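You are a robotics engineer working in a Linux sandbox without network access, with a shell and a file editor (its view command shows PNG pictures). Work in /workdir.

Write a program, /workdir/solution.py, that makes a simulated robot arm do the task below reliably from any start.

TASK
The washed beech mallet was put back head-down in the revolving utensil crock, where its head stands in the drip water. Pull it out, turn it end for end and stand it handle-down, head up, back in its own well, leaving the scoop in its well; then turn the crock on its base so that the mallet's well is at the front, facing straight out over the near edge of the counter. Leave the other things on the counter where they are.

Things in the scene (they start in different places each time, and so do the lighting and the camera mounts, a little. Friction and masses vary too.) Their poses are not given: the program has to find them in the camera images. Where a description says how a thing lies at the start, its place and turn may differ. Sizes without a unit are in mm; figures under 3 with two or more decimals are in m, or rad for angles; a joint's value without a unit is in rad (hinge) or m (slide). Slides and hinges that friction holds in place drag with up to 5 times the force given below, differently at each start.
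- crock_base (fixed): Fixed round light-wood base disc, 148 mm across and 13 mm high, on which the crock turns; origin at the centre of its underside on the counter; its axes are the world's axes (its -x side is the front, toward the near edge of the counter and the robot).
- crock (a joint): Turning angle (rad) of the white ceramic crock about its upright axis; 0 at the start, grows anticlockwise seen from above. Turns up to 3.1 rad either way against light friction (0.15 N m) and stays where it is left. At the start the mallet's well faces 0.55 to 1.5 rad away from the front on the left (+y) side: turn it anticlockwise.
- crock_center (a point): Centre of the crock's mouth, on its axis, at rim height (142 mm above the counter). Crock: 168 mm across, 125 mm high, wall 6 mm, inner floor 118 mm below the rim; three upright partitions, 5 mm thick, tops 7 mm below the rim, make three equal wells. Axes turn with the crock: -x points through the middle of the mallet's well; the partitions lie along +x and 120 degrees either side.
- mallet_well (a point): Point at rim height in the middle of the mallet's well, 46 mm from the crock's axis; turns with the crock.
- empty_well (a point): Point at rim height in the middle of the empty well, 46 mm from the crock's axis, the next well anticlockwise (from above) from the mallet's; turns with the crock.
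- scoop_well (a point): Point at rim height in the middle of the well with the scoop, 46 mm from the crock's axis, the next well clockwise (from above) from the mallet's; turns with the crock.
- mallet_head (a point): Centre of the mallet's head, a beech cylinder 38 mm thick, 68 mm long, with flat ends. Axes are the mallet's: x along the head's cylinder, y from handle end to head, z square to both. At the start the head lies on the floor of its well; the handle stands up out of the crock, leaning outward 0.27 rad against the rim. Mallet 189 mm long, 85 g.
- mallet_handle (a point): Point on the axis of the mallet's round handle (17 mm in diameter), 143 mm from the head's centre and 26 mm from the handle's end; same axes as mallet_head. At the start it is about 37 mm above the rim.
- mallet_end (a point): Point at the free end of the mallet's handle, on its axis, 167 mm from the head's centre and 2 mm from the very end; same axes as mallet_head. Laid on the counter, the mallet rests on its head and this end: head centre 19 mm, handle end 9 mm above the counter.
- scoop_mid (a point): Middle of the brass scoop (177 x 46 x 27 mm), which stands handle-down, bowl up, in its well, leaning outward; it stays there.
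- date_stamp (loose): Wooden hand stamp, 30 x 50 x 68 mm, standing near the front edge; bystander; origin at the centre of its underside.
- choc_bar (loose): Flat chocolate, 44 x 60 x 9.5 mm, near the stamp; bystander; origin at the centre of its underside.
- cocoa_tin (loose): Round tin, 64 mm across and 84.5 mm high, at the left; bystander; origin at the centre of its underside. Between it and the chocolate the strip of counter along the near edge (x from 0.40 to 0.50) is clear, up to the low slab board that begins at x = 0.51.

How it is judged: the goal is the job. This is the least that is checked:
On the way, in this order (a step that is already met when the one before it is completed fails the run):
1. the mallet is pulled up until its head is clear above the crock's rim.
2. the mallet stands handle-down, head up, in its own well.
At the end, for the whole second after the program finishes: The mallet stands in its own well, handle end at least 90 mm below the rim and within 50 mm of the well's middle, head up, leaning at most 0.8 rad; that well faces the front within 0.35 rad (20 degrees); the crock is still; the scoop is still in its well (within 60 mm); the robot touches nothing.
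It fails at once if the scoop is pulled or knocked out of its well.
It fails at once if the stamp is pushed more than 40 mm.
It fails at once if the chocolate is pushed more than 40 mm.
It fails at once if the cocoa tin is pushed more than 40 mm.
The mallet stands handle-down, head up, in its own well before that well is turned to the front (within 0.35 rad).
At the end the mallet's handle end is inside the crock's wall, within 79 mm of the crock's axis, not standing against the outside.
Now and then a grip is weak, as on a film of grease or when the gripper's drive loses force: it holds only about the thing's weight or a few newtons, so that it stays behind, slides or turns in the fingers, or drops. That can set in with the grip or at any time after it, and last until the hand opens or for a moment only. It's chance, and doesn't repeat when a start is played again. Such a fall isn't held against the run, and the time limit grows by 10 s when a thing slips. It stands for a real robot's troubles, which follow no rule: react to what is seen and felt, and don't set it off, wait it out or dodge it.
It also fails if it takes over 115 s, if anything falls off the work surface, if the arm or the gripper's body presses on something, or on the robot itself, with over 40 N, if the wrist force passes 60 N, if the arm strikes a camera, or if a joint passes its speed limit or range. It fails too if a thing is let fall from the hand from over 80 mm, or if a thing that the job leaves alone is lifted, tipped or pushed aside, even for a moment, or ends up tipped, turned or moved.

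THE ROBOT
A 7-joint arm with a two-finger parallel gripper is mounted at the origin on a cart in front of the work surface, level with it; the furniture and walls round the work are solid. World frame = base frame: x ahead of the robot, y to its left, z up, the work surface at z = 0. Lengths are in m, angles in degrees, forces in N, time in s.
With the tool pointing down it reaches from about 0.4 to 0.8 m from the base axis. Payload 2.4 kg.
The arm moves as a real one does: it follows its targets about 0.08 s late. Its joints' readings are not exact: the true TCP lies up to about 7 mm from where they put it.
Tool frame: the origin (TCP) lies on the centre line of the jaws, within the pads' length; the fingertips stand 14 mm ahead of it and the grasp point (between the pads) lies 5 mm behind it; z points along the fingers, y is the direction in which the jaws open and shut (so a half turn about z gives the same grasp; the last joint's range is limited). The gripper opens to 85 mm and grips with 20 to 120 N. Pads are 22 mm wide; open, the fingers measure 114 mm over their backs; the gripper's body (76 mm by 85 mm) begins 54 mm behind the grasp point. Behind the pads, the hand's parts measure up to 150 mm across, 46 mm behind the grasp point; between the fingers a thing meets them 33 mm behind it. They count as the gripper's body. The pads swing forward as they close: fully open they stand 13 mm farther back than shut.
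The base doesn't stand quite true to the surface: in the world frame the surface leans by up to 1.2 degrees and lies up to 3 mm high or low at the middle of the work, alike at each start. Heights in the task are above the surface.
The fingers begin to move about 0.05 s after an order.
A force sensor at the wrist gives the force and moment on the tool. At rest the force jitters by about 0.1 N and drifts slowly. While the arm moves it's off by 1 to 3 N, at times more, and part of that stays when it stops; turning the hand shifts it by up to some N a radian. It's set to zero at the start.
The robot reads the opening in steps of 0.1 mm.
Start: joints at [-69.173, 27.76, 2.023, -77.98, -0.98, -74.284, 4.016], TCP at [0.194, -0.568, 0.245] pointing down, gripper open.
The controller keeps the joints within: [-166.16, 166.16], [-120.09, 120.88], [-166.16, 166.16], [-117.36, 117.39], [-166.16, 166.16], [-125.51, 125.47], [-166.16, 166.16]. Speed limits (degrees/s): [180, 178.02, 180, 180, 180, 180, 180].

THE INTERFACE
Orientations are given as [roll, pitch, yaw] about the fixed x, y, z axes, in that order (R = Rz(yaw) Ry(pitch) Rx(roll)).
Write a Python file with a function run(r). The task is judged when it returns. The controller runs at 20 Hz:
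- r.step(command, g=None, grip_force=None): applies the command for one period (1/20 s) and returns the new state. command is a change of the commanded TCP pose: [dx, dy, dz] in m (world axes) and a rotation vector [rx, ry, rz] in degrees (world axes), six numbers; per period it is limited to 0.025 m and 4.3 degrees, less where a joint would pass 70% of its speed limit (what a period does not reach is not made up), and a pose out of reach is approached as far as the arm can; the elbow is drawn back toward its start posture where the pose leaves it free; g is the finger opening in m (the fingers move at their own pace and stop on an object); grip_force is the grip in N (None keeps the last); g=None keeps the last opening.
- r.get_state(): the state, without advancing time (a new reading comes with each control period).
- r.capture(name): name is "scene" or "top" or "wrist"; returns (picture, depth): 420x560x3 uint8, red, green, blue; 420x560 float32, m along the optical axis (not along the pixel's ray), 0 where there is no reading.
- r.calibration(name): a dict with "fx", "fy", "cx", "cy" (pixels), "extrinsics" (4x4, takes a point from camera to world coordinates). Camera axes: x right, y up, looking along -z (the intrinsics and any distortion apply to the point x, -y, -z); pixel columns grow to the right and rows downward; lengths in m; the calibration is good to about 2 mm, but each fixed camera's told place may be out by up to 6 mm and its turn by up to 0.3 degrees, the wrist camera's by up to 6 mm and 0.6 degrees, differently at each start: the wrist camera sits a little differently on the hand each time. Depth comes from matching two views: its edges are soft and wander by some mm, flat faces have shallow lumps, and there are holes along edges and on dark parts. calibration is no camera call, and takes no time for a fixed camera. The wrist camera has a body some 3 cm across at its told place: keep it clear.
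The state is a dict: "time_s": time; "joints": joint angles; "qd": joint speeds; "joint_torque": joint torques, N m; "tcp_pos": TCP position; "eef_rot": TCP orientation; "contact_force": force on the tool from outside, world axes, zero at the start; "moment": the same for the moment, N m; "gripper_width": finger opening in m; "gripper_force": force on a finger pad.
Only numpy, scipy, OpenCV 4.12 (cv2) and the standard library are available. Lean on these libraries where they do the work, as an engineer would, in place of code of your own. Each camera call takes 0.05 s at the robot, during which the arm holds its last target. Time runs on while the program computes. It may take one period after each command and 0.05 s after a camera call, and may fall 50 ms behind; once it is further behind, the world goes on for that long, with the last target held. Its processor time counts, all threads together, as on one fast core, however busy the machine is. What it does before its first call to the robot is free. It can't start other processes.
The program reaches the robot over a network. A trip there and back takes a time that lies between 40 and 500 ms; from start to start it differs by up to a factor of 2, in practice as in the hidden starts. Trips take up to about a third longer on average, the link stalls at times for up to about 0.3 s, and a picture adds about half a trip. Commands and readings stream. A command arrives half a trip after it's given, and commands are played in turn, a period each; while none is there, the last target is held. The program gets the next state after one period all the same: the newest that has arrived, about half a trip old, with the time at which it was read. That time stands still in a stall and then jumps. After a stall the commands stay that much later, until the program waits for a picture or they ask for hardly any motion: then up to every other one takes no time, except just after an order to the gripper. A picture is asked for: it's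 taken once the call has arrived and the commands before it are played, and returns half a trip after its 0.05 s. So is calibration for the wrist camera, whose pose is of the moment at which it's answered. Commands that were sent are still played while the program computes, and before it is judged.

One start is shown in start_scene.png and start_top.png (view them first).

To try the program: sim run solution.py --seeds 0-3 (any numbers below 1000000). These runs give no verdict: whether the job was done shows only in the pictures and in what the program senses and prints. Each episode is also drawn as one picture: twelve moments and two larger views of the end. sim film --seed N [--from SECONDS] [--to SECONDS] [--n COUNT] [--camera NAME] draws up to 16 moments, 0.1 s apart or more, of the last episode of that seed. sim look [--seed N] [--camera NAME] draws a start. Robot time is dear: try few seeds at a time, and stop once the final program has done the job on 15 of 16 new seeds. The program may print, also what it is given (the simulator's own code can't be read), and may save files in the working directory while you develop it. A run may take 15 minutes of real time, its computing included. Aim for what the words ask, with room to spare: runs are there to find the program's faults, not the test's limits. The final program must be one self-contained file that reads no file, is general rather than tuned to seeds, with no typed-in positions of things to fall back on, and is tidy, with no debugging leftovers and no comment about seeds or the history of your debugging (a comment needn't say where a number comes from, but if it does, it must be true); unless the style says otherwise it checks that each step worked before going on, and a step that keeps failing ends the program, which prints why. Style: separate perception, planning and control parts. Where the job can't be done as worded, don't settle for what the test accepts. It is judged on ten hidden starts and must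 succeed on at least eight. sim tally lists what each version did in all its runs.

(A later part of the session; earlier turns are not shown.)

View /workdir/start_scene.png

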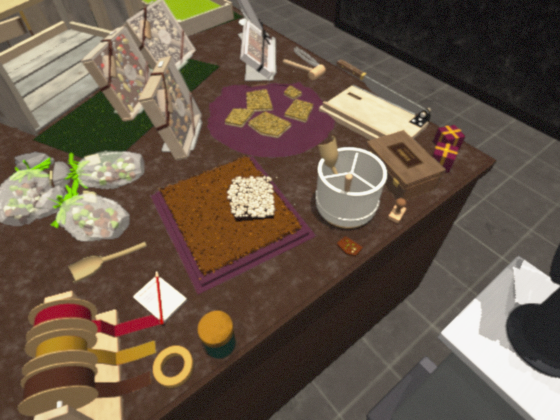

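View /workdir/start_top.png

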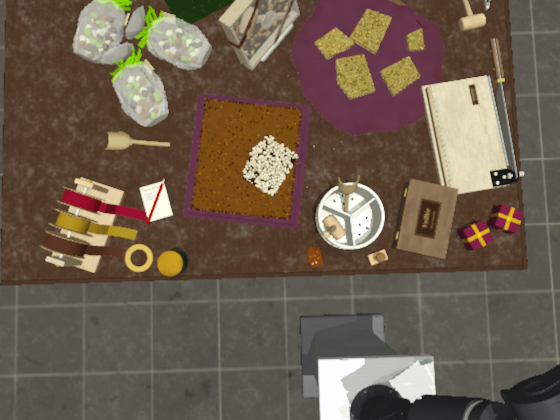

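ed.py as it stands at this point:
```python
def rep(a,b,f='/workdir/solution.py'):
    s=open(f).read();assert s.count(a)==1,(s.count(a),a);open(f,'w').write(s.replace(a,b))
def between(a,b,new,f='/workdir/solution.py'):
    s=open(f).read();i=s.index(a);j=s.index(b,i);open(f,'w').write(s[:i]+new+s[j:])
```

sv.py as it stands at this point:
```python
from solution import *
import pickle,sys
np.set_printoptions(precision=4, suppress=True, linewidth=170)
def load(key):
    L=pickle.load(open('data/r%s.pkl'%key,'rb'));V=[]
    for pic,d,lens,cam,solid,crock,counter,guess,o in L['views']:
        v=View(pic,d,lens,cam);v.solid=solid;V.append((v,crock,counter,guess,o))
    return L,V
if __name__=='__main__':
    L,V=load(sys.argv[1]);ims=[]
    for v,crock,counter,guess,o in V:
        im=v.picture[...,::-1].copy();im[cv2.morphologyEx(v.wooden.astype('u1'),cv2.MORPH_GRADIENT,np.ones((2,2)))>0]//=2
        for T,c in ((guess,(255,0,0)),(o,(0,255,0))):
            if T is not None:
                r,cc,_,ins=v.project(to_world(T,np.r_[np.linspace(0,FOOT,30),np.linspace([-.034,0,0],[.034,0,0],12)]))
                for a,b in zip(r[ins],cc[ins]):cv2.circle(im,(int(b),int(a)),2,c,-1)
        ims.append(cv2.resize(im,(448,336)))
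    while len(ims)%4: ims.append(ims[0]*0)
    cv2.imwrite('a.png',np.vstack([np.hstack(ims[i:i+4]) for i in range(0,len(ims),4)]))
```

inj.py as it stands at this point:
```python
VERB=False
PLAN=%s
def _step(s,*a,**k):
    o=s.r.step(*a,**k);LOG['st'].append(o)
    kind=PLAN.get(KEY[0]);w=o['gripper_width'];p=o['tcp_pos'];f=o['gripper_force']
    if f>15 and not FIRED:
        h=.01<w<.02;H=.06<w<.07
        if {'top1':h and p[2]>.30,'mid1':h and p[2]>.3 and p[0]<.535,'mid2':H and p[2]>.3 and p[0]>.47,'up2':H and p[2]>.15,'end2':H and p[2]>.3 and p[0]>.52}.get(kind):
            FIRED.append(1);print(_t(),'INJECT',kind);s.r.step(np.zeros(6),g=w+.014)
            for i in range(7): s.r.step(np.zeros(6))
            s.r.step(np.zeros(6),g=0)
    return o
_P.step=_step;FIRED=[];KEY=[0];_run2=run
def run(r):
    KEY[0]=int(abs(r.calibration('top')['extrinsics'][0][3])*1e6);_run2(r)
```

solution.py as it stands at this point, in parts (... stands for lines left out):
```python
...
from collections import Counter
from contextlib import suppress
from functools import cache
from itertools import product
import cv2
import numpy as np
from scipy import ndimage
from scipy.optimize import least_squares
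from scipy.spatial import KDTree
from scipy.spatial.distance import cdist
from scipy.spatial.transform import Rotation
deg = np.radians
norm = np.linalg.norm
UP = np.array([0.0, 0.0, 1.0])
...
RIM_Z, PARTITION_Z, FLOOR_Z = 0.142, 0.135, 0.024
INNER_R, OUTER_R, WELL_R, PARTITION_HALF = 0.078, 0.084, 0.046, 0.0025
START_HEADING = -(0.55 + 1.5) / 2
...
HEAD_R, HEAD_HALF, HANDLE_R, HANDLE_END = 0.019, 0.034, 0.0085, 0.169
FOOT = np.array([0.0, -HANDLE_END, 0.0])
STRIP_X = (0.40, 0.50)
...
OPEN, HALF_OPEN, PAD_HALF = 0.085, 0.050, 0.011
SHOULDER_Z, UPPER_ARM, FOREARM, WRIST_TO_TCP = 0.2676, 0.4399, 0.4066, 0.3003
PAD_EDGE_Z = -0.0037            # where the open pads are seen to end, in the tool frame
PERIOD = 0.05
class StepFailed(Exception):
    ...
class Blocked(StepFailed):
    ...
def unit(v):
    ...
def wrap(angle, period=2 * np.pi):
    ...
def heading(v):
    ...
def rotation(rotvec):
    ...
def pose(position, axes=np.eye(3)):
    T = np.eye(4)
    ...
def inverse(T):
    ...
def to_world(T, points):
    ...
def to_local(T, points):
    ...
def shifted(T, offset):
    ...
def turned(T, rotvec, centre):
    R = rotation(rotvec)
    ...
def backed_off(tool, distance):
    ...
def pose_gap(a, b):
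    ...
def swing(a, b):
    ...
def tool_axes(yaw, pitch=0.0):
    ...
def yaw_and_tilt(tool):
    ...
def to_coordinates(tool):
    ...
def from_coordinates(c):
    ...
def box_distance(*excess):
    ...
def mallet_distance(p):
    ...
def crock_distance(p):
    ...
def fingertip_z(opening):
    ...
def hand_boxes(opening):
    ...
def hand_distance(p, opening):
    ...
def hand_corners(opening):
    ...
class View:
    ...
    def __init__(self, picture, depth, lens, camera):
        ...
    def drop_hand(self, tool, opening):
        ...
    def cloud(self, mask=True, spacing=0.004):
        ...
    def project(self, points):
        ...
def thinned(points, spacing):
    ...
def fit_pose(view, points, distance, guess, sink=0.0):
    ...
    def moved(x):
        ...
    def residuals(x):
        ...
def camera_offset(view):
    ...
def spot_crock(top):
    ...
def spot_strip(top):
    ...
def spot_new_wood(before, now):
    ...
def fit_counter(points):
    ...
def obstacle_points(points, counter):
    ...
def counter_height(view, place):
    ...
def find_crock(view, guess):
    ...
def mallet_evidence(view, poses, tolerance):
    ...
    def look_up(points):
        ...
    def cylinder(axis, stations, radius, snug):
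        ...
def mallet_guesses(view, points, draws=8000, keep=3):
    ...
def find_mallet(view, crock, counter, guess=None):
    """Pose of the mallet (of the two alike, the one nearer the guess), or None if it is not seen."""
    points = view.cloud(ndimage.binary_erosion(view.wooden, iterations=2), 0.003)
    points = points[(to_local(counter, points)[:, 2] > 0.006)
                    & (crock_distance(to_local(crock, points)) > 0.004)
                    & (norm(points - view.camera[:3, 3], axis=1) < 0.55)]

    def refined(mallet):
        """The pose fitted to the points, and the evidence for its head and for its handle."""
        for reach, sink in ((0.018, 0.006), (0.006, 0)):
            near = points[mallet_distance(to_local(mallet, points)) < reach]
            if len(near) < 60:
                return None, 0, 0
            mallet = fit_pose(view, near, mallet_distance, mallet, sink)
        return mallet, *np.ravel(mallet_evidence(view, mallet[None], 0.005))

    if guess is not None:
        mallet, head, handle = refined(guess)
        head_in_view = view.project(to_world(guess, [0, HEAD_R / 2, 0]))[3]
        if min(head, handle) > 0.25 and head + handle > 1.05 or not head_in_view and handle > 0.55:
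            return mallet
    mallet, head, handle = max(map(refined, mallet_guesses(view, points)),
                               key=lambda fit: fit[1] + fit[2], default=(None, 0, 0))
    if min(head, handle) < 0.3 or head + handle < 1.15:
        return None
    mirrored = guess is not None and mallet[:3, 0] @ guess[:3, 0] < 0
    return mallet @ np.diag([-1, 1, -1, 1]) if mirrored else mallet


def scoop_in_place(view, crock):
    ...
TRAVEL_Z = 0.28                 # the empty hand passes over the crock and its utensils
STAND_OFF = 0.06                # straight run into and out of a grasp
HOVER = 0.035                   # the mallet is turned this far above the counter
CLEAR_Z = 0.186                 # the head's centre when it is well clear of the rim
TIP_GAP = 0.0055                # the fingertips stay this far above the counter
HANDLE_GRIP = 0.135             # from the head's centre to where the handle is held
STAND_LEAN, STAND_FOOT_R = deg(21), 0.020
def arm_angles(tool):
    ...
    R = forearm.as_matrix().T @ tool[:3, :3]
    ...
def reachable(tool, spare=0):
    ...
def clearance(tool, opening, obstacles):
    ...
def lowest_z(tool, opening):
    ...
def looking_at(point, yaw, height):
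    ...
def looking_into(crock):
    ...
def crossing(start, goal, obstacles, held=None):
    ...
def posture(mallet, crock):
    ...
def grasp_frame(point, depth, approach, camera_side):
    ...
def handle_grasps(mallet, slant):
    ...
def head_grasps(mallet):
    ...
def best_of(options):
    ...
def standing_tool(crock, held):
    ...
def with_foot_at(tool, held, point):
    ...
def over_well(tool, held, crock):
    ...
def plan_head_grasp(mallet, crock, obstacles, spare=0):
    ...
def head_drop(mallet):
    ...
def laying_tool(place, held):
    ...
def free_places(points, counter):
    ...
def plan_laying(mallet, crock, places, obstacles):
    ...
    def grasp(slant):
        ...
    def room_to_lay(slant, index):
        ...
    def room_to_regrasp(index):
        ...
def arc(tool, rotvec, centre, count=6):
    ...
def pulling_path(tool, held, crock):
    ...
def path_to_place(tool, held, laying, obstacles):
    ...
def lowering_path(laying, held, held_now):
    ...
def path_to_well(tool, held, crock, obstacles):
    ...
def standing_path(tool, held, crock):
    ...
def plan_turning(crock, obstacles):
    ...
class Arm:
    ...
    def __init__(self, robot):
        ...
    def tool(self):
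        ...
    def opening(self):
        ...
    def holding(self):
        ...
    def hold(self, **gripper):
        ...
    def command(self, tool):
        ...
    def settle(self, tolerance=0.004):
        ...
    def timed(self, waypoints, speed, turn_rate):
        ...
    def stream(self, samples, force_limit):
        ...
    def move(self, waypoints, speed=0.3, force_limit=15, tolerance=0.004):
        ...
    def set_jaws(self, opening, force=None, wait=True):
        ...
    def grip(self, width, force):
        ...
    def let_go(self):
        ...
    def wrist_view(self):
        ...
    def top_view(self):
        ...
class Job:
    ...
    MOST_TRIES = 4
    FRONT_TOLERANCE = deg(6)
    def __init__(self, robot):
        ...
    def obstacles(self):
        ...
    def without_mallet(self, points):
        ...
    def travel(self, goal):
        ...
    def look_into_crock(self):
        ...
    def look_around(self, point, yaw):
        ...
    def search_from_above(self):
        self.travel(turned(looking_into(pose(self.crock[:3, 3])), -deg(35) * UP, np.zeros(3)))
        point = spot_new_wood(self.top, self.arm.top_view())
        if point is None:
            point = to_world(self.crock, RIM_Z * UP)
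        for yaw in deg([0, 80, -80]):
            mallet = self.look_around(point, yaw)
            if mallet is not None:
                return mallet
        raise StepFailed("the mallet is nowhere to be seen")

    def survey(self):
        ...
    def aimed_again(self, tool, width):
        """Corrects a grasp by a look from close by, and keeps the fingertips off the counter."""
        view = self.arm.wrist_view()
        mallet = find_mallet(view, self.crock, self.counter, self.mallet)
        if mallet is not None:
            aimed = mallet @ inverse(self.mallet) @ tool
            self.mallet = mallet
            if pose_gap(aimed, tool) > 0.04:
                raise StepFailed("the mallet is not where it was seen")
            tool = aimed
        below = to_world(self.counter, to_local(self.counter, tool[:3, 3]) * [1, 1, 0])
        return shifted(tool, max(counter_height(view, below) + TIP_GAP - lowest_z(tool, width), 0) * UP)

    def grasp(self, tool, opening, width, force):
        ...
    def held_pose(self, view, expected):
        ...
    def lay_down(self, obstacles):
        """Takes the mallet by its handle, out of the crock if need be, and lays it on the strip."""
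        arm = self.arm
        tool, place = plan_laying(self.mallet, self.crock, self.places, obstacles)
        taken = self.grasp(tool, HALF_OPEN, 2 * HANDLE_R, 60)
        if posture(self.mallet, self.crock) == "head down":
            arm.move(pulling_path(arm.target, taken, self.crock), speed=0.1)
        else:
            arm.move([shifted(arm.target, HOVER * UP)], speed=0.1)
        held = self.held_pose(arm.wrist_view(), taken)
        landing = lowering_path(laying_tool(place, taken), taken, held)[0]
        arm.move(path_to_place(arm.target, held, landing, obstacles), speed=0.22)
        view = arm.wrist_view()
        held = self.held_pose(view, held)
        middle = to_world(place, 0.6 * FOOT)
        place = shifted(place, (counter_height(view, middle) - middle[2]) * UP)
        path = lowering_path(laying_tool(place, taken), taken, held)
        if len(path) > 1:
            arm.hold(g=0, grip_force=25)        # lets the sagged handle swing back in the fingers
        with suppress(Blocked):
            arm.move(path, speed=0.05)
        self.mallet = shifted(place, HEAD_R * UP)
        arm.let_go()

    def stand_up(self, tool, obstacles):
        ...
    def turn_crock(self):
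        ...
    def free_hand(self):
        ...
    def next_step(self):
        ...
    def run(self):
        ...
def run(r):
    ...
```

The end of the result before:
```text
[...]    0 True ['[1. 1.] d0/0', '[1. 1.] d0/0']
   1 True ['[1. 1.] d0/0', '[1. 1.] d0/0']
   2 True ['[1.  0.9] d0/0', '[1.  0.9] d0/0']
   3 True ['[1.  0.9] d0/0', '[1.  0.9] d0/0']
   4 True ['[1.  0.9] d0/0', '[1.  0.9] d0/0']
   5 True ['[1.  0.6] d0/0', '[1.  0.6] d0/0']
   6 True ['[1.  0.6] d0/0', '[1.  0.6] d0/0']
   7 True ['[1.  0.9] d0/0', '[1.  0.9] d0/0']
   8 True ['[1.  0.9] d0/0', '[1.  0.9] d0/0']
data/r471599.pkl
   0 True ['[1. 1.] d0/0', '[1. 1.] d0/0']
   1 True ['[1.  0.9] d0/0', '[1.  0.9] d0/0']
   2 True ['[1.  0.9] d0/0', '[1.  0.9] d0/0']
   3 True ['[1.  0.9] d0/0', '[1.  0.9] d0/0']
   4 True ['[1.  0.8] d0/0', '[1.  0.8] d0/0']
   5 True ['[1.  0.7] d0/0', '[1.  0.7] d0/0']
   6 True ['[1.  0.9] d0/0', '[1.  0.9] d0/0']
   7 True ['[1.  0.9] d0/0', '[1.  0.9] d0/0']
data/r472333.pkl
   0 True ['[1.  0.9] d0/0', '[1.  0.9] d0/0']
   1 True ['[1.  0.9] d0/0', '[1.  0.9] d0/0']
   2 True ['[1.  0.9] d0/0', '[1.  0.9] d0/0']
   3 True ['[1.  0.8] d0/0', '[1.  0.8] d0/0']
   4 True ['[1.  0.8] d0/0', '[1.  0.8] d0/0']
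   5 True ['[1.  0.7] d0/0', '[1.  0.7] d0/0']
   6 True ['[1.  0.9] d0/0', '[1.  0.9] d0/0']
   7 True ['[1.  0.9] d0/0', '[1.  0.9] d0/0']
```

```bash
cd /workdir; python3 - <<'E'
from ed import *
between('        head_in_view =','    mallet, head, handle = max','''        if min(head, handle) > 0.25 and head + handle > 1.05:
            return mallet
        if handle > 0.55 and not view.project(to_world(guess, [0, HEAD_R / 2, 0]))[3]:
            # With the head out of the picture, only the line of the handle is measured.
            middle = to_world(guess, FOOT / 2)
            on_line = to_world(mallet, to_local(mallet, middle) * [0, 1, 0])
            return shifted(turned(guess, swing(guess[:3, 1], mallet[:3, 1]), middle), on_line - middle)
''')
between('''        if mallet is not None:
            aimed =''','        below =','''        if mallet is None or pose_gap(mallet, self.mallet) > 0.04:
            raise StepFailed("the mallet is not where it was seen")
        tool, self.mallet = mallet @ inverse(self.mallet) @ tool, mallet
''')
rep('2 * HANDLE_R, 60)','2 * HANDLE_R, 45)')
rep('''        arm.move(path_to_place(arm.target, held, landing, obstacles), speed=0.22)
''','''        try:
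            arm.move(path_to_place(arm.target, held, landing, obstacles), speed=0.22)
        except Blocked:
            if arm.tool[2, 3] > CLEAR_Z:        # lower down, it is a sagged mallet landing early
                raise
''')
rep("'end2':H and p[2]>.3 and p[0]>.52","'end2':H and p[2]>.3 and p[0]>.545",'inj.py')
E
mk(){ cat solution.py tail.py > dbg.py; sed "s/%s/$1/" inj.py >> dbg.py; }
mk "{470134:'mid1',472333:'end2'}"; sim run dbg.py --seeds 1,4,6,7,8,9 > o.txt; cut -c1-240 o.txt | grep -v -e counter_h -e free_pl -e fit_c | sed 's/array//g'
```

```text
seed 1: ran (31.27 s, 0.96 s of it while the program computed)
  peaks (forces smoothed over 0.04 s; joint_speed as a share of its limit): {'wrist_N': 2.45, 'joint_speed': 0.41}
  printed:
    key 470134
    0.6 camera_offset (0.01s) [-0.0019 -0.0042 -0.0015]
    6.9 find_crock (0.13s) (([ 0.6635,  0.0176, -0.0034]), ([ 0.003 , -0.0172,  0.9998]), '-40.4')
    7.0 find_mallet (0.29s) ('head', ([0.6322, 0.0462, 0.039 ]), 'y', ([ 0.2125, -0.1502, -0.9655]), 'xz 0.02', 'head down', 'footC', ([-0.0889, -0.0002,  0.2044]), ([1., 1.]), None)
    7.0 plan_laying (0.03s) (None, ([-0.3813,  0.3224, -0.8664]), ([ 0.4741,  0.1501, -0.0035]), ([ 0.1392, -0.9903,  0.    ]))
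    13.3 find_mallet (0.05s) ('head', ([0.6298, 0.0442, 0.1848]), 'y', ([ 0.2168, -0.1502, -0.9646]), 'xz 0.03', 'lying', 'footC', ([-0.0919, -0.0021,  0.3501]), ([1. , 0.9]), ([ 0.0007, -0.0001,  0.0013]))
    14.3 INJECT mid1
    The step 'lay down' failed: the mallet slipped out of the fingers.
    19.1 find_crock (0.10s) (([ 0.6631,  0.0177, -0.0038]), ([ 0.002 , -0.0143,  0.9999]), '-41.9')
    19.4 find_mallet (0.41s) None
    23.8 find_mallet (0.35s) None
    26.2 find_mallet (0.27s) None
    29.8 find_mallet (0.42s) None
    Stopped: the mallet is nowhere to be seen.
seed 4: ran (49.68 s, 0.68 s of it while the program computed)
  peaks (forces smoothed over 0.04 s; joint_speed as a share of its limit): {'wrist_N': 14.19, 'joint_speed': 0.52}
  printed:
    key 472333
    0.4 camera_offset (0.01s) [ 0.0011 -0.0001  0.0043]
    6.3 find_crock (0.12s) (([ 0.6242,  0.0776, -0.0018]), ([ 0.001 , -0.0233,  0.9997]), '-43.1')
    6.5 find_mallet (0.26s) ('head', ([0.5928, 0.1056, 0.041 ]), 'y', ([ 0.2086, -0.1604, -0.9648]), 'xz -0.02', 'head down', 'footC', ([-0.0897, -0.0019,  0.2044]), ([1. , 0.9]), None)
    6.5 plan_laying (0.03s) (None, ([-0.3668,  0.335 , -0.8679]), ([ 0.4616,  0.1619, -0.0015]), ([ 0.1392, -0.9903,  0.    ]))
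    12.2 find_mallet (0.04s) ('head', ([0.591 , 0.1049, 0.1854]), 'y', ([ 0.2092, -0.1578, -0.9651]), 'xz -0.02', 'lying', 'footC', ([-0.0927, -0.0017,  0.3489]), ([1. , 0.9]), ([0.0002, 0.0003, 0.0002]))
    15.6 find_mallet (0.03s) ('head', ([0.4617, 0.1618, 0.0548]), 'y', ([ 0.1394, -0.9902, -0.0009]), 'xz -0.03', 'lying', 'footC', ([-0.3086,  0.0575,  0.0508]), ([1. , 0.8]), ([-0.0002, -0.    , -0.0003]))
    21.4 find_crock (0.06s) (([ 0.6241,  0.0775, -0.0023]), ([ 0.003 , -0.0244,  0.9997]), '-42.4')
    21.5 find_mallet (0.04s) ('head', ([0.4601, 0.1668, 0.0175]), 'y', ([ 0.1518, -0.9875,  0.0426]), 'xz -0.01', 'lying', 'footC', ([-0.313 ,  0.0612,  0.0059]), ([1. , 0.9]), ([-0.0015,  0.0049,  0.0007]))
    25.0 find_mallet (0.04s) ('head', ([0.463 , 0.1659, 0.0176]), 'y', ([ 0.1483, -0.9872,  0.0592]), 'xz -0.00', 'lying', 'footC', ([-0.3097,  0.0628,  0.0031]), ([1. , 0.7]), ([ 0.0029, -0.001 ,  0.    ]))
    30.8 INJECT end2
    The step 'stand up' failed: the mallet slipped out of the fingers.
    35.4 find_crock (0.05s) (([ 0.624 ,  0.0785, -0.0023]), ([ 0.0029, -0.0235,  0.9997]), '-41.4')
    35.5 find_mallet (0.21s) ('head', ([0.5731, 0.15  , 0.1769]), 'y', ([-0.2283,  0.369 ,  0.901 ]), 'xz 0.21', 'standing', 'footC', ([-0.0158, -0.0009,  0.0266]), ([1. , 0.8]), ([ 0.1101, -0.0159,  0.1593]))
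    48.2 find_crock (0.08s) (([ 0.6241,  0.0792, -0.0021]), ([-0.0013, -0.0252,  0.9997]), '1.1')
    48.2 find_mallet (0.04s) ('head', ([0.5353, 0.096 , 0.176 ]), 'y', ([-0.4278,  0.1129,  0.8968]), 'xz 0.21', 'standing', 'footC', ([-0.0166, -0.0013,  0.0267]), ([1. , 0.9]), ([-0.0006, -0.0011,  0.0003]))
    Done: the mallet stands head up in its well, and the well faces the front.
seed 6: ran (57.3 s, 0.64 s of it while the program computed)
  peaks (forces smoothed over 0.04 s; joint_speed as a share of its limit): {'wrist_N': 15.33, 'joint_speed': 0.52}
  printed:
    key 454458
    0.6 camera_offset (0.01s) [ 0.0002  0.0016 -0.0042]
    6.8 find_crock (0.12s) (([ 0.6082,  0.043 , -0.0028]), ([-0.0002, -0.0191,  0.9998]), '-49.7')
    6.9 find_mallet (0.26s) ('head', ([0.5802, 0.0757, 0.0402]), 'y', ([ 0.1841, -0.1788, -0.9665]), 'xz -0.02', 'head down', 'footC', ([-0.0892, -0.0018,  0.205 ]), ([1., 1.]), None)
    6.9 plan_laying (0.03s) (None, ([-0.3173,  0.3904, -0.8642]), ([ 0.4618,  0.1496, -0.0032]), ([ 0.1392, -0.9903,  0.    ]))
    13.3 find_mallet (0.05s) ('head', ([0.579 , 0.0737, 0.1847]), 'y', ([ 0.1861, -0.1821, -0.9655]), 'xz -0.02', 'lying', 'footC', ([-0.0911, -0.0021,  0.3494]), ([1. , 0.9]), ([ 0.0004, -0.0008,  0.0005]))
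    17.4 find_mallet (0.04s) ('head', ([0.4615, 0.1495, 0.0536]), 'y', ([ 0.1378, -0.9905, -0.    ]), 'xz -0.01', 'lying', 'footC', ([-0.3196,  0.0482,  0.0511]), ([1. , 0.9]), ([-0.    ,  0.    , -0.0005]))
    23.6 find_crock (0.06s) (([ 0.6078,  0.0434, -0.0032]), ([ 0.0035, -0.0206,  0.9998]), '-48.7')
    23.6 find_mallet (0.05s) ('head', ([0.4579, 0.1555, 0.0172]), 'y', ([ 0.139 , -0.9892,  0.0458]), 'xz 0.00', 'lying', 'footC', ([-0.3245,  0.054 ,  0.0063]), ([1., 1.]), ([-0.0039,  0.0059, -0.    ]))
    27.5 find_mallet (0.05s) ('head', ([0.4599, 0.153 , 0.0171]), 'y', ([ 0.1305, -0.9894,  0.0635]), 'xz -0.00', 'lying', 'footC', ([-0.3203,  0.0549,  0.0033]), ([1. , 0.7]), ([ 0.002 , -0.0025, -0.0001]))
    34.7 find_mallet (0.06s) ('head', ([0.5428, 0.1125, 0.3237]), 'y', ([-0.2322,  0.2482,  0.9405]), 'xz 0.01', 'lying', 'footC', ([-0.0404,  0.0004,  0.1673]), ([1. , 0.5]), ([0.0003, 0.0001, 0.0002]))
    41.7 find_crock (0.06s) (([ 0.608 ,  0.0438, -0.0032]), ([ 0.    , -0.0197,  0.9998]), '-48.6')
    41.7 find_mallet (0.07s) ('head', ([0.5512, 0.1085, 0.1776]), 'y', ([-0.2742,  0.3146,  0.9088]), 'xz -0.01', 'standing', 'footC', ([-0.016 ,  0.0001,  0.027 ]), ([1. , 0.9]), ([-0.004 ,  0.0084, -0.0073]))
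    55.8 find_crock (0.06s) (([ 0.6072,  0.0448, -0.0029]), ([ 0.0026, -0.0206,  0.9998]), '2.7')
    55.9 find_mallet (0.04s) ('head', ([0.5187, 0.0416, 0.1763]), 'y', ([-0.4294, -0.0142,  0.903 ]), 'xz -0.01', 'standing', 'footC', ([-0.016 ,  0.0005,  0.0266]), ([1. , 0.9]), ([-0.0006, -0.0011, -0.    ]))
    Done: the mallet stands head up in its well, and the well faces the front.
seed 7: ran (68.53 s, 1.56 s of it while the program computed)
  peaks (forces smoothed over 0.04 s; joint_speed as a share of its limit): {'wrist_N': 5.29, 'joint_speed': 0.72}
  printed:
    key 471462
    0.5 camera_offset (0.01s) [ 0.0001 -0.0017 -0.0015]
    6.7 find_crock (0.09s) (([ 0.55  ,  0.06  , -0.0024]), ([ 0.0062, -0.0213,  0.9998]), '-83.6')
    6.8 find_mallet (0.17s) ('head', ([0.5435, 0.1021, 0.041 ]), 'y', ([ 0.0009, -0.2513, -0.9679]), 'xz -0.00', 'head down', 'footC', ([-0.0892,  0.002 ,  0.2051]), ([1., 1.]), None)
    7.1 plan_laying (0.88s) (None, ([-0.0191,  0.7124, -0.7016]), ([0.4371, 0.3901, 0.0024]), ([-0.1392,  0.9903,  0.    ]))
    13.5 find_mallet (0.06s) ('head', ([0.5495, 0.1023, 0.1848]), 'y', ([ 0.0191, -0.2348, -0.9718]), 'xz 0.01', 'lying', 'footC', ([-0.0895,  0.0042,  0.3496]), ([0. , 0.9]), ([ 0.0035,  0.0006, -0.0001]))
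    The step 'lay down' failed: the arm cannot follow its path.
    23.9 find_crock (0.06s) (([ 0.5499,  0.0601, -0.0028]), ([ 0.0076, -0.0182,  0.9998]), '-85.6')
    24.0 find_mallet (0.05s) ('head', ([0.5433, 0.1042, 0.0408]), 'y', ([ 0.0203, -0.2339, -0.9721]), 'xz -0.00', 'head down', 'footC', ([-0.088 , -0.0049,  0.2062]), ([0.8333, 0.9   ]), ([-0.0002,  0.0022, -0.0002]
    24.2 plan_laying (0.79s) (None, ([-0.0769,  0.7204, -0.6893]), ([0.4371, 0.3901, 0.0024]), ([-0.1392,  0.9903,  0.    ]))
    30.4 find_mallet (0.06s) ('head', ([0.5494, 0.1024, 0.1843]), 'y', ([ 0.0276, -0.2213, -0.9748]), 'xz 0.00', 'lying', 'footC', ([-0.0864, -0.0012,  0.3502]), ([0. , 0.9]), ([ 0.0018, -0.0004,  0.0001]))
    The step 'lay down' failed: the arm cannot follow its path.
    40.5 find_crock (0.09s) (([ 0.5498,  0.0608, -0.0026]), ([ 0.0072, -0.0234,  0.9997]), '-85.3')
    40.5 find_mallet (0.04s) ('head', ([0.5421, 0.1049, 0.0409]), 'y', ([ 0.0185, -0.2279, -0.9735]), 'xz -0.00', 'head down', 'footC', ([-0.0883, -0.0051,  0.206 ]), ([1., 1.]), ([-0.0012,  0.0007,  0.0001]))
    40.8 plan_laying (0.59s) (None, ([-0.077 ,  0.7247, -0.6847]), ([0.45  , 0.3891, 0.0022]), ([-0.1392,  0.9903,  0.    ]))
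    The step 'lay down' failed: the fingers press too weakly to carry the mallet.
    49.7 find_crock (0.09s) (([ 0.55  ,  0.0604, -0.0026]), ([ 0.0067, -0.0227,  0.9997]), '-85.2')
    49.7 find_mallet (0.05s) ('head', ([0.5396, 0.1054, 0.0409]), 'y', ([ 0.0167, -0.2185, -0.9757]), 'xz -0.01', 'head down', 'footC', ([-0.0876, -0.0073,  0.2063]), ([1., 1.]), ([-0.0024,  0.0005, -0.    ]))
    50.0 plan_laying (0.55s) (None, ([-0.0802,  0.7311, -0.6775]), ([0.4371, 0.3901, 0.0024]), ([-0.1392,  0.9903,  0.    ]))
    56.4 find_mallet (0.04s) ('head', ([0.5489, 0.1021, 0.1849]), 'y', ([ 0.0196, -0.2042, -0.9787]), 'xz -0.00', 'lying', 'footC', ([-0.0845,  0.0003,  0.351 ]), ([0. , 0.9]), ([0.0015, 0.    , 0.    ]))
    The step 'lay down' failed: the arm cannot follow its path.
    67.1 find_crock (0.06s) (([ 0.5499,  0.0603, -0.0026]), ([ 0.0081, -0.0224,  0.9997]), '-85.2')
    67.1 find_mallet (0.04s) ('head', ([0.5391, 0.106 , 0.0408]), 'y', ([ 0.0205, -0.2131, -0.9768]), 'xz -0.00', 'head down', 'footC', ([-0.0875, -0.0085,  0.2065]), ([1., 1.]), ([-0.0005,  0.0006, -0.    ]))
    Stopped: the step 'lay down' has not worked in 4 tries.
seed 8: ran (57.68 s, 0.74 s of it while the program computed)
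  peaks (forces smoothed over 0.04 s; joint_speed as a share of its limit): {'wrist_N': 6.8, 'joint_speed': 0.51}
  printed:
    key 445571
    0.7 camera_offset (0.01s) [-0.0005 -0.0023 -0.0015]
    7.5 find_crock (0.07s) (([0.6326, 0.0684, 0.    ]), ([ 0.0064, -0.0066,  1.    ]), '-62.4')
    7.7 find_mallet (0.17s) ('head', ([0.6141, 0.1082, 0.0429]), 'y', ([ 0.1339, -0.2202, -0.9662]), 'xz -0.01', 'head down', 'footC', ([-0.0891, -0.0014,  0.2054]), ([1., 1.]), None)
    7.7 plan_laying (0.07s) (None, ([-0.2468,  0.4361, -0.8654]), ([0.4619, 0.1146, 0.001 ]), ([ 0.1392, -0.9903,  0.    ]))
    14.1 find_mallet (0.04s) ('head', ([0.6125, 0.107 , 0.1867]), 'y', ([ 0.1277, -0.2261, -0.9657]), 'xz -0.00', 'lying', 'footC', ([-0.0904, -0.0023,  0.3491]), ([1. , 0.9]), ([-0.    , -0.0013, -0.0001]))
    18.0 find_mallet (0.04s) ('head', ([0.4612, 0.1145, 0.0581]), 'y', ([ 0.1296, -0.9916,  0.0018]), 'xz -0.04', 'lying', 'footC', ([-0.2794, -0.0725,  0.0551]), ([1. , 0.9]), ([ 0.    ,  0.0001, -0.0003]))
    24.0 find_crock (0.08s) (([0.6323, 0.068 , 0.0001]), ([ 0.008 , -0.0075,  0.9999]), '-59.3')
    24.0 find_mallet (0.05s) ('head', ([0.4598, 0.1181, 0.0195]), 'y', ([ 0.1346, -0.9898,  0.0469]), 'xz 0.00', 'lying', 'footC', ([-0.2867, -0.0568,  0.0083]), ([1. , 0.9]), ([-0.0021,  0.0035,  0.0022]))
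    28.2 find_mallet (0.07s) ('head', ([0.4632, 0.1163, 0.0168]), 'y', ([ 0.1349, -0.989 ,  0.0614]), 'xz 0.00', 'lying', 'footC', ([-0.2833, -0.0548,  0.0032]), ([1. , 0.6]), ([ 0.0034, -0.0017, -0.0027]))
    35.6 find_mallet (0.04s) ('head', ([0.5835, 0.152 , 0.3261]), 'y', ([-0.1752,  0.299 ,  0.938 ]), 'xz -0.00', 'lying', 'footC', ([-0.0404,  0.0001,  0.1671]), ([1. , 0.5]), ([ 0.    , -0.0001,  0.    ]))
    42.9 find_crock (0.05s) (([ 0.6322,  0.0688, -0.0001]), ([ 0.0074, -0.0073,  0.9999]), '-62.0')
    43.0 find_mallet (0.05s) ('head', ([0.5878, 0.1429, 0.1805]), 'y', ([-0.1989,  0.3491,  0.9157]), 'xz -0.02', 'standing', 'footC', ([-0.0186, -0.0025,  0.0256]), ([1. , 0.8]), ([-0.0047,  0.0072, -0.0072]))
    56.1 find_crock (0.06s) (([0.6354, 0.069 , 0.0002]), ([-0.0046, -0.008 ,  1.    ]), '-0.7')
    56.2 find_mallet (0.04s) ('head', ([0.5463, 0.0629, 0.1791]), 'y', ([-0.4176, -0.0239,  0.9083]), 'xz -0.01', 'standing', 'footC', ([-0.0184, -0.0021,  0.0255]), ([1. , 0.9]), ([ 0.0008,  0.0003, -0.0012]))
    Done: the mallet stands head up in its well, and the well faces the front.
seed 9: ran (58.92 s, 0.78 s of it while the program computed)
  peaks (forces smoothed over 0.04 s; joint_speed as a share of its limit): {'wrist_N': 12.71, 'joint_speed': 0.52}
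  printed:
    key 444288
    0.7 camera_offset (0.01s) [ 0.0004  0.0023 -0.0015]
    7.5 find_crock (0.10s) (([ 0.6284,  0.0563, -0.0015]), ([-0.0007, -0.0181,  0.9998]), '-39.5')
    7.6 find_mallet (0.17s) ('head', ([0.5954, 0.0827, 0.0406]), 'y', ([ 0.2176, -0.1598, -0.9629]), 'xz 0.01', 'head down', 'footC', ([-0.0901, -0.0003,  0.2039]), ([1., 1.]), None)
    7.6 plan_laying (0.03s) (None, ([-0.385 ,  0.3031, -0.8717]), ([ 0.4625,  0.1625, -0.0019]), ([ 0.1392, -0.9903,  0.    ]))
    14.4 find_mallet (0.03s) ('head', ([0.5934, 0.0827, 0.1861]), 'y', ([ 0.2209, -0.156 , -0.9627]), 'xz 0.02', 'lying', 'footC', ([-0.0933, -0.0003,  0.3493]), ([1. , 0.9]), ([0.0005, 0.0006, 0.0008]))
    18.4 find_mallet (0.03s) ('head', ([0.4628, 0.1627, 0.0538]), 'y', ([ 0.1416, -0.9899, -0.0009]), 'xz 0.02', 'lying', 'footC', ([-0.3211,  0.0912,  0.0506]), ([1. , 0.9]), ([-0.0004,  0.0001, -0.0004]))
    25.1 find_crock (0.07s) (([ 0.6293,  0.056 , -0.002 ]), ([-0.006 , -0.0141,  0.9999]), '-39.1')
    25.2 find_mallet (0.06s) ('head', ([0.4629, 0.1652, 0.0166]), 'y', ([ 0.1466, -0.988 ,  0.0494]), 'xz 0.01', 'lying', 'footC', ([-0.3226,  0.0937,  0.0076]), ([1., 1.]), ([ 0.0004,  0.0026, -0.0012]))
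    29.1 find_mallet (0.03s) ('head', ([0.4645, 0.1667, 0.0182]), 'y', ([ 0.1451, -0.9882,  0.0494]), 'xz -0.00', 'lying', 'footC', ([-0.3222,  0.0961,  0.0091]), ([1. , 0.7]), ([0.0016, 0.0015, 0.0016]))
    36.4 find_mallet (0.04s) ('head', ([0.5491, 0.1155, 0.3236]), 'y', ([-0.2816,  0.213 ,  0.9356]), 'xz 0.01', 'lying', 'footC', ([-0.0408,  0.0001,  0.1673]), ([1. , 0.7]), ([-0.0001,  0.0004,  0.0003]))
    44.0 find_crock (0.06s) (([ 0.6294,  0.0565, -0.0018]), ([-0.0074, -0.0154,  0.9999]), '-38.7')
    44.1 find_mallet (0.04s) ('head', ([0.5591, 0.1093, 0.1775]), 'y', ([-0.3357,  0.2555,  0.9066]), 'xz 0.01', 'standing', 'footC', ([-0.0167, -0.0006,  0.0261]), ([1. , 0.8]), ([-0.0065,  0.0052, -0.0072]))
    57.4 find_crock (0.07s) (([ 0.6299,  0.059 , -0.0017]), ([-0.0076, -0.0237,  0.9997]), '-1.3')
    57.4 find_mallet (0.04s) ('head', ([0.5401, 0.059 , 0.1765]), 'y', ([-0.433 ,  0.0102,  0.9013]), 'xz -0.01', 'standing', 'footC', ([-0.0164, -0.0015,  0.0261]), ([1. , 0.8]), ([ 0.0006,  0.005 , -0.    ]))
    Done: the mallet stands head up in its well, and the well faces the front.
seed 1 drawn, picture: /workdir/pics/film_26_1.png
seed 4 drawn, picture: /workdir/pics/film_26_4.png
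seed 6 drawn, picture: /workdir/pics/film_26_6.png
seed 7 drawn, picture: /workdir/pics/film_26_7.png
seed 8 drawn, picture: /workdir/pics/film_26_8.png
seed 9 drawn, picture: /workdir/pics/film_26_9.png
6 run
```

View /workdir/pics/film_26_1.png

View /workdir/pics/film_26_7.png

```bash
cd /workdir; python3 - <<'E'
from sv import *
L,V=load(471462);m,ck,places,o=L['plan'][0]
tool,place=plan_laying(m,ck,places,o);held=inverse(tool)@m
p=pulling_path(tool,held,ck);p+=path_to_place(p[-1],held,laying_tool(place,held),o)
for T in p: print(T[:3,3],np.degrees(to_coordinates(T)[3:]).round(),np.degrees(arm_angles(T)).round(),clearance(T,.02,o))
tin=o[(o[:,0]<.52)&(o[:,1]>.3)&(o[:,1]<.6)&(o[:,2]>.06)];print(tin.min(0),tin.max(0))
print(len(places),np.array([p[:2,3] for p in places if p[1,1]<0]).max(0))
E
```

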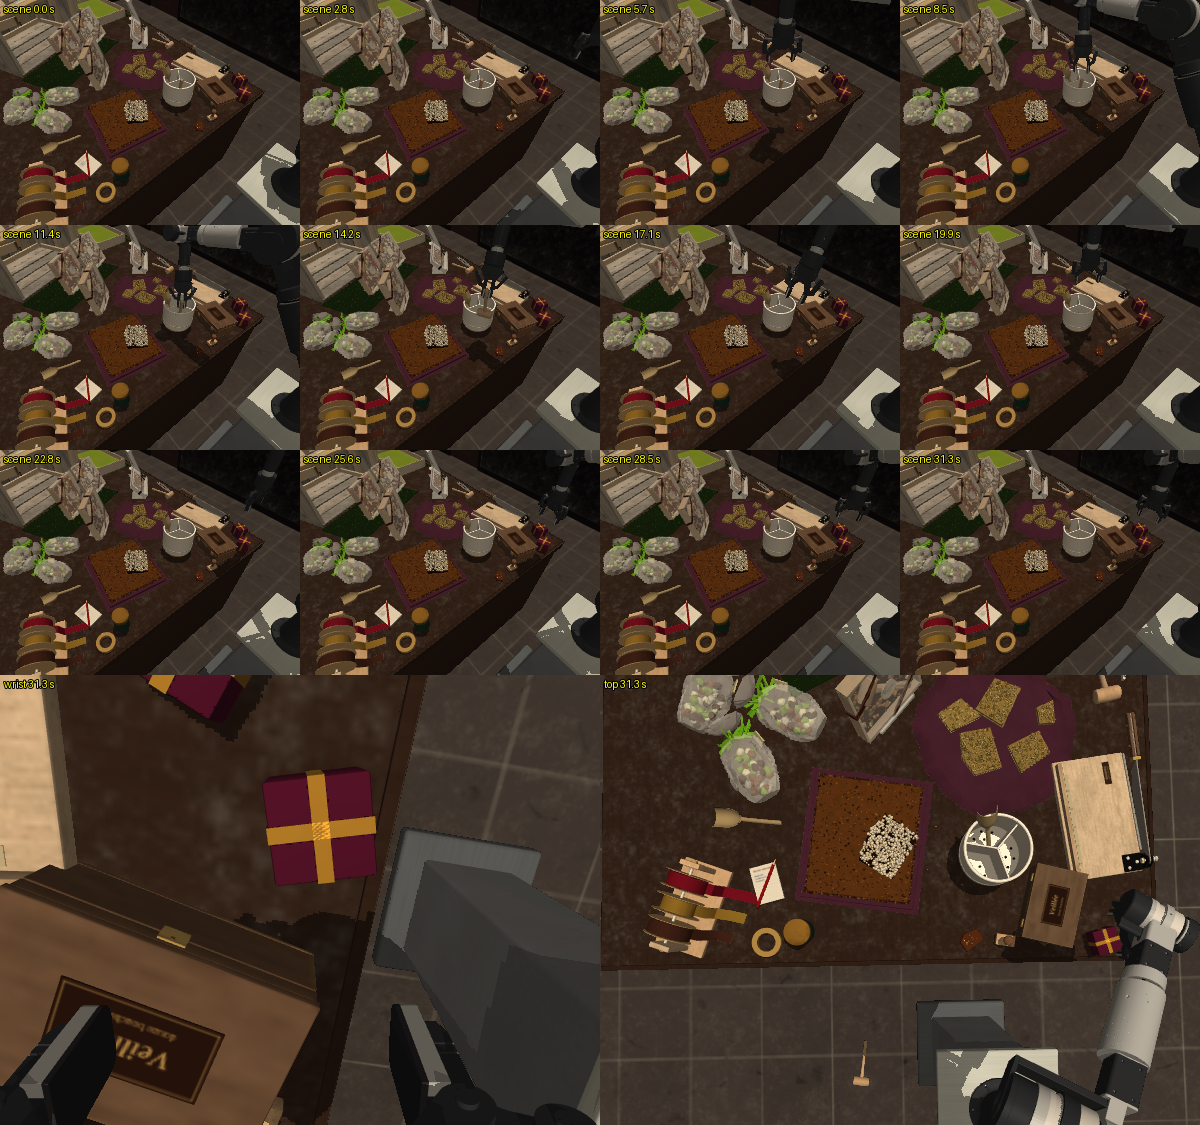

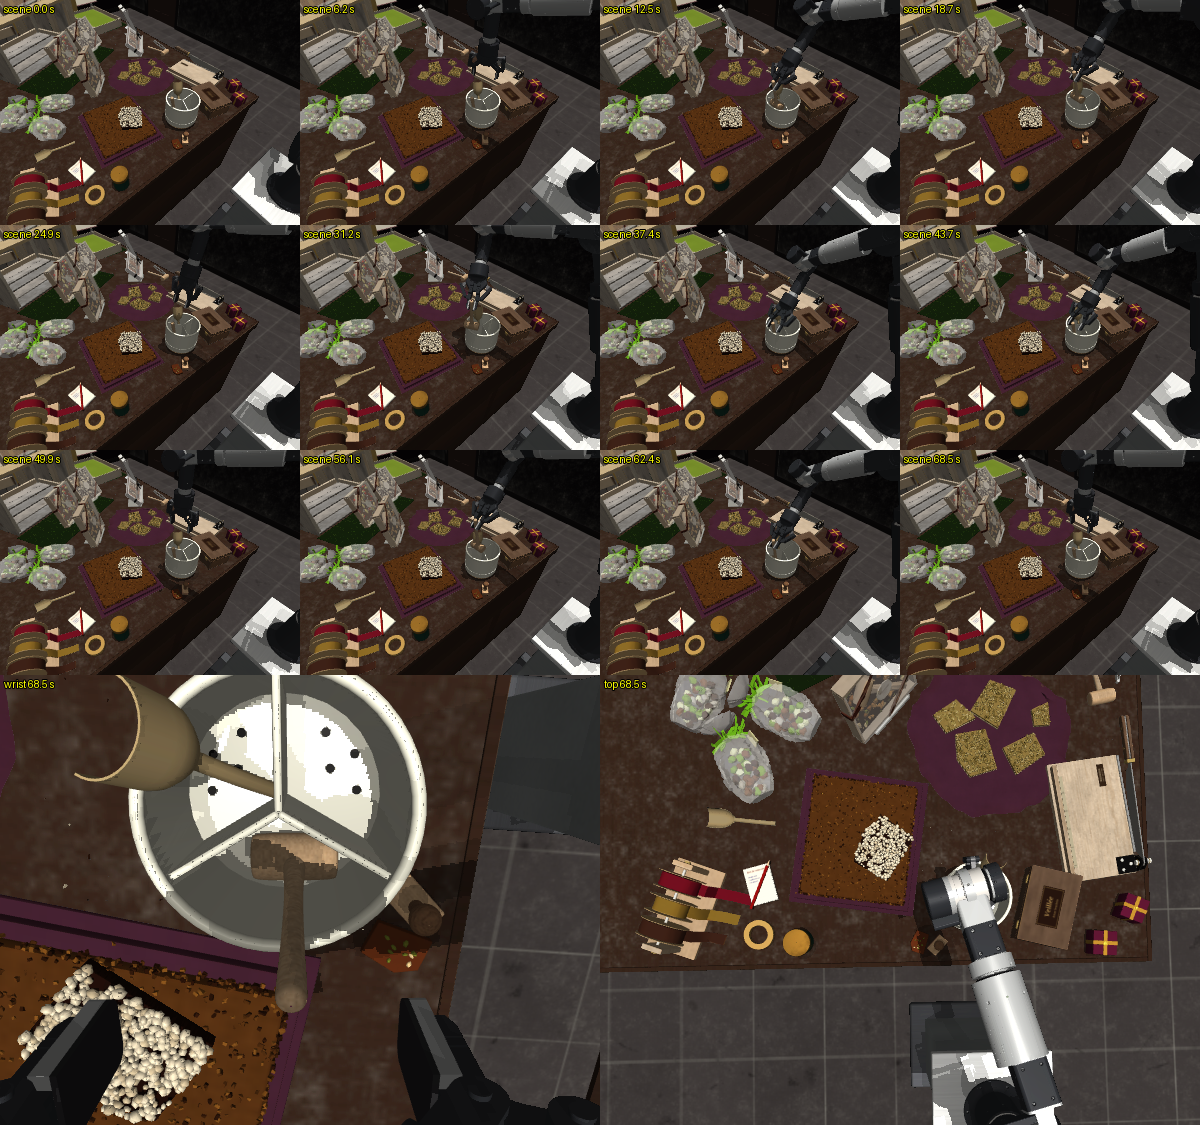

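```text
[0.5453 0.1358 0.2138] [-89.  -0.  45.] [ 94.  47.  73. -59.] 0.025
[0.5459 0.1336 0.3173] [-89.  -0.  45.] [ 87.  45.  82. -69.] 0.025
[0.5459 0.1336 0.3173] [-89.  -0.  45.] [ 87.  45.  82. -69.] 0.025
[0.4409 0.3586 0.3173] [98. -0. 45.] [ 56. -33. 114.  48.] 0.025
[0.4409 0.3586 0.1905] [98. -0. 45.] [ 65. -30. 101.  40.] 0.025
[0.445  0.3307 0.1804] [98. -0. 33.] [ 76. -24.  88.  43.] 0.025
[0.4486 0.3057 0.1644] [98. -0. 20.] [ 86. -17.  74.  48.] 0.025
[0.4517 0.2848 0.1433] [98. -0.  8.] [94. -8. 62. 58.] 0.025
[0.454  0.2688 0.1181] [98. -0. -5.] [101.   6.  51.  73.] 0.025
[0.4555 0.2588 0.09  ] [ 98.  -0. -17.] [106.  24.  45.  95.] 0.025
[0.4561 0.255  0.0603] [ 98.   0. -30.] [109.  44.  45. 119.] 0.025
[0.4069 0.4632 0.0601] [0.4806 0.5329 0.1007]
83 [0.4501 0.2939]
```

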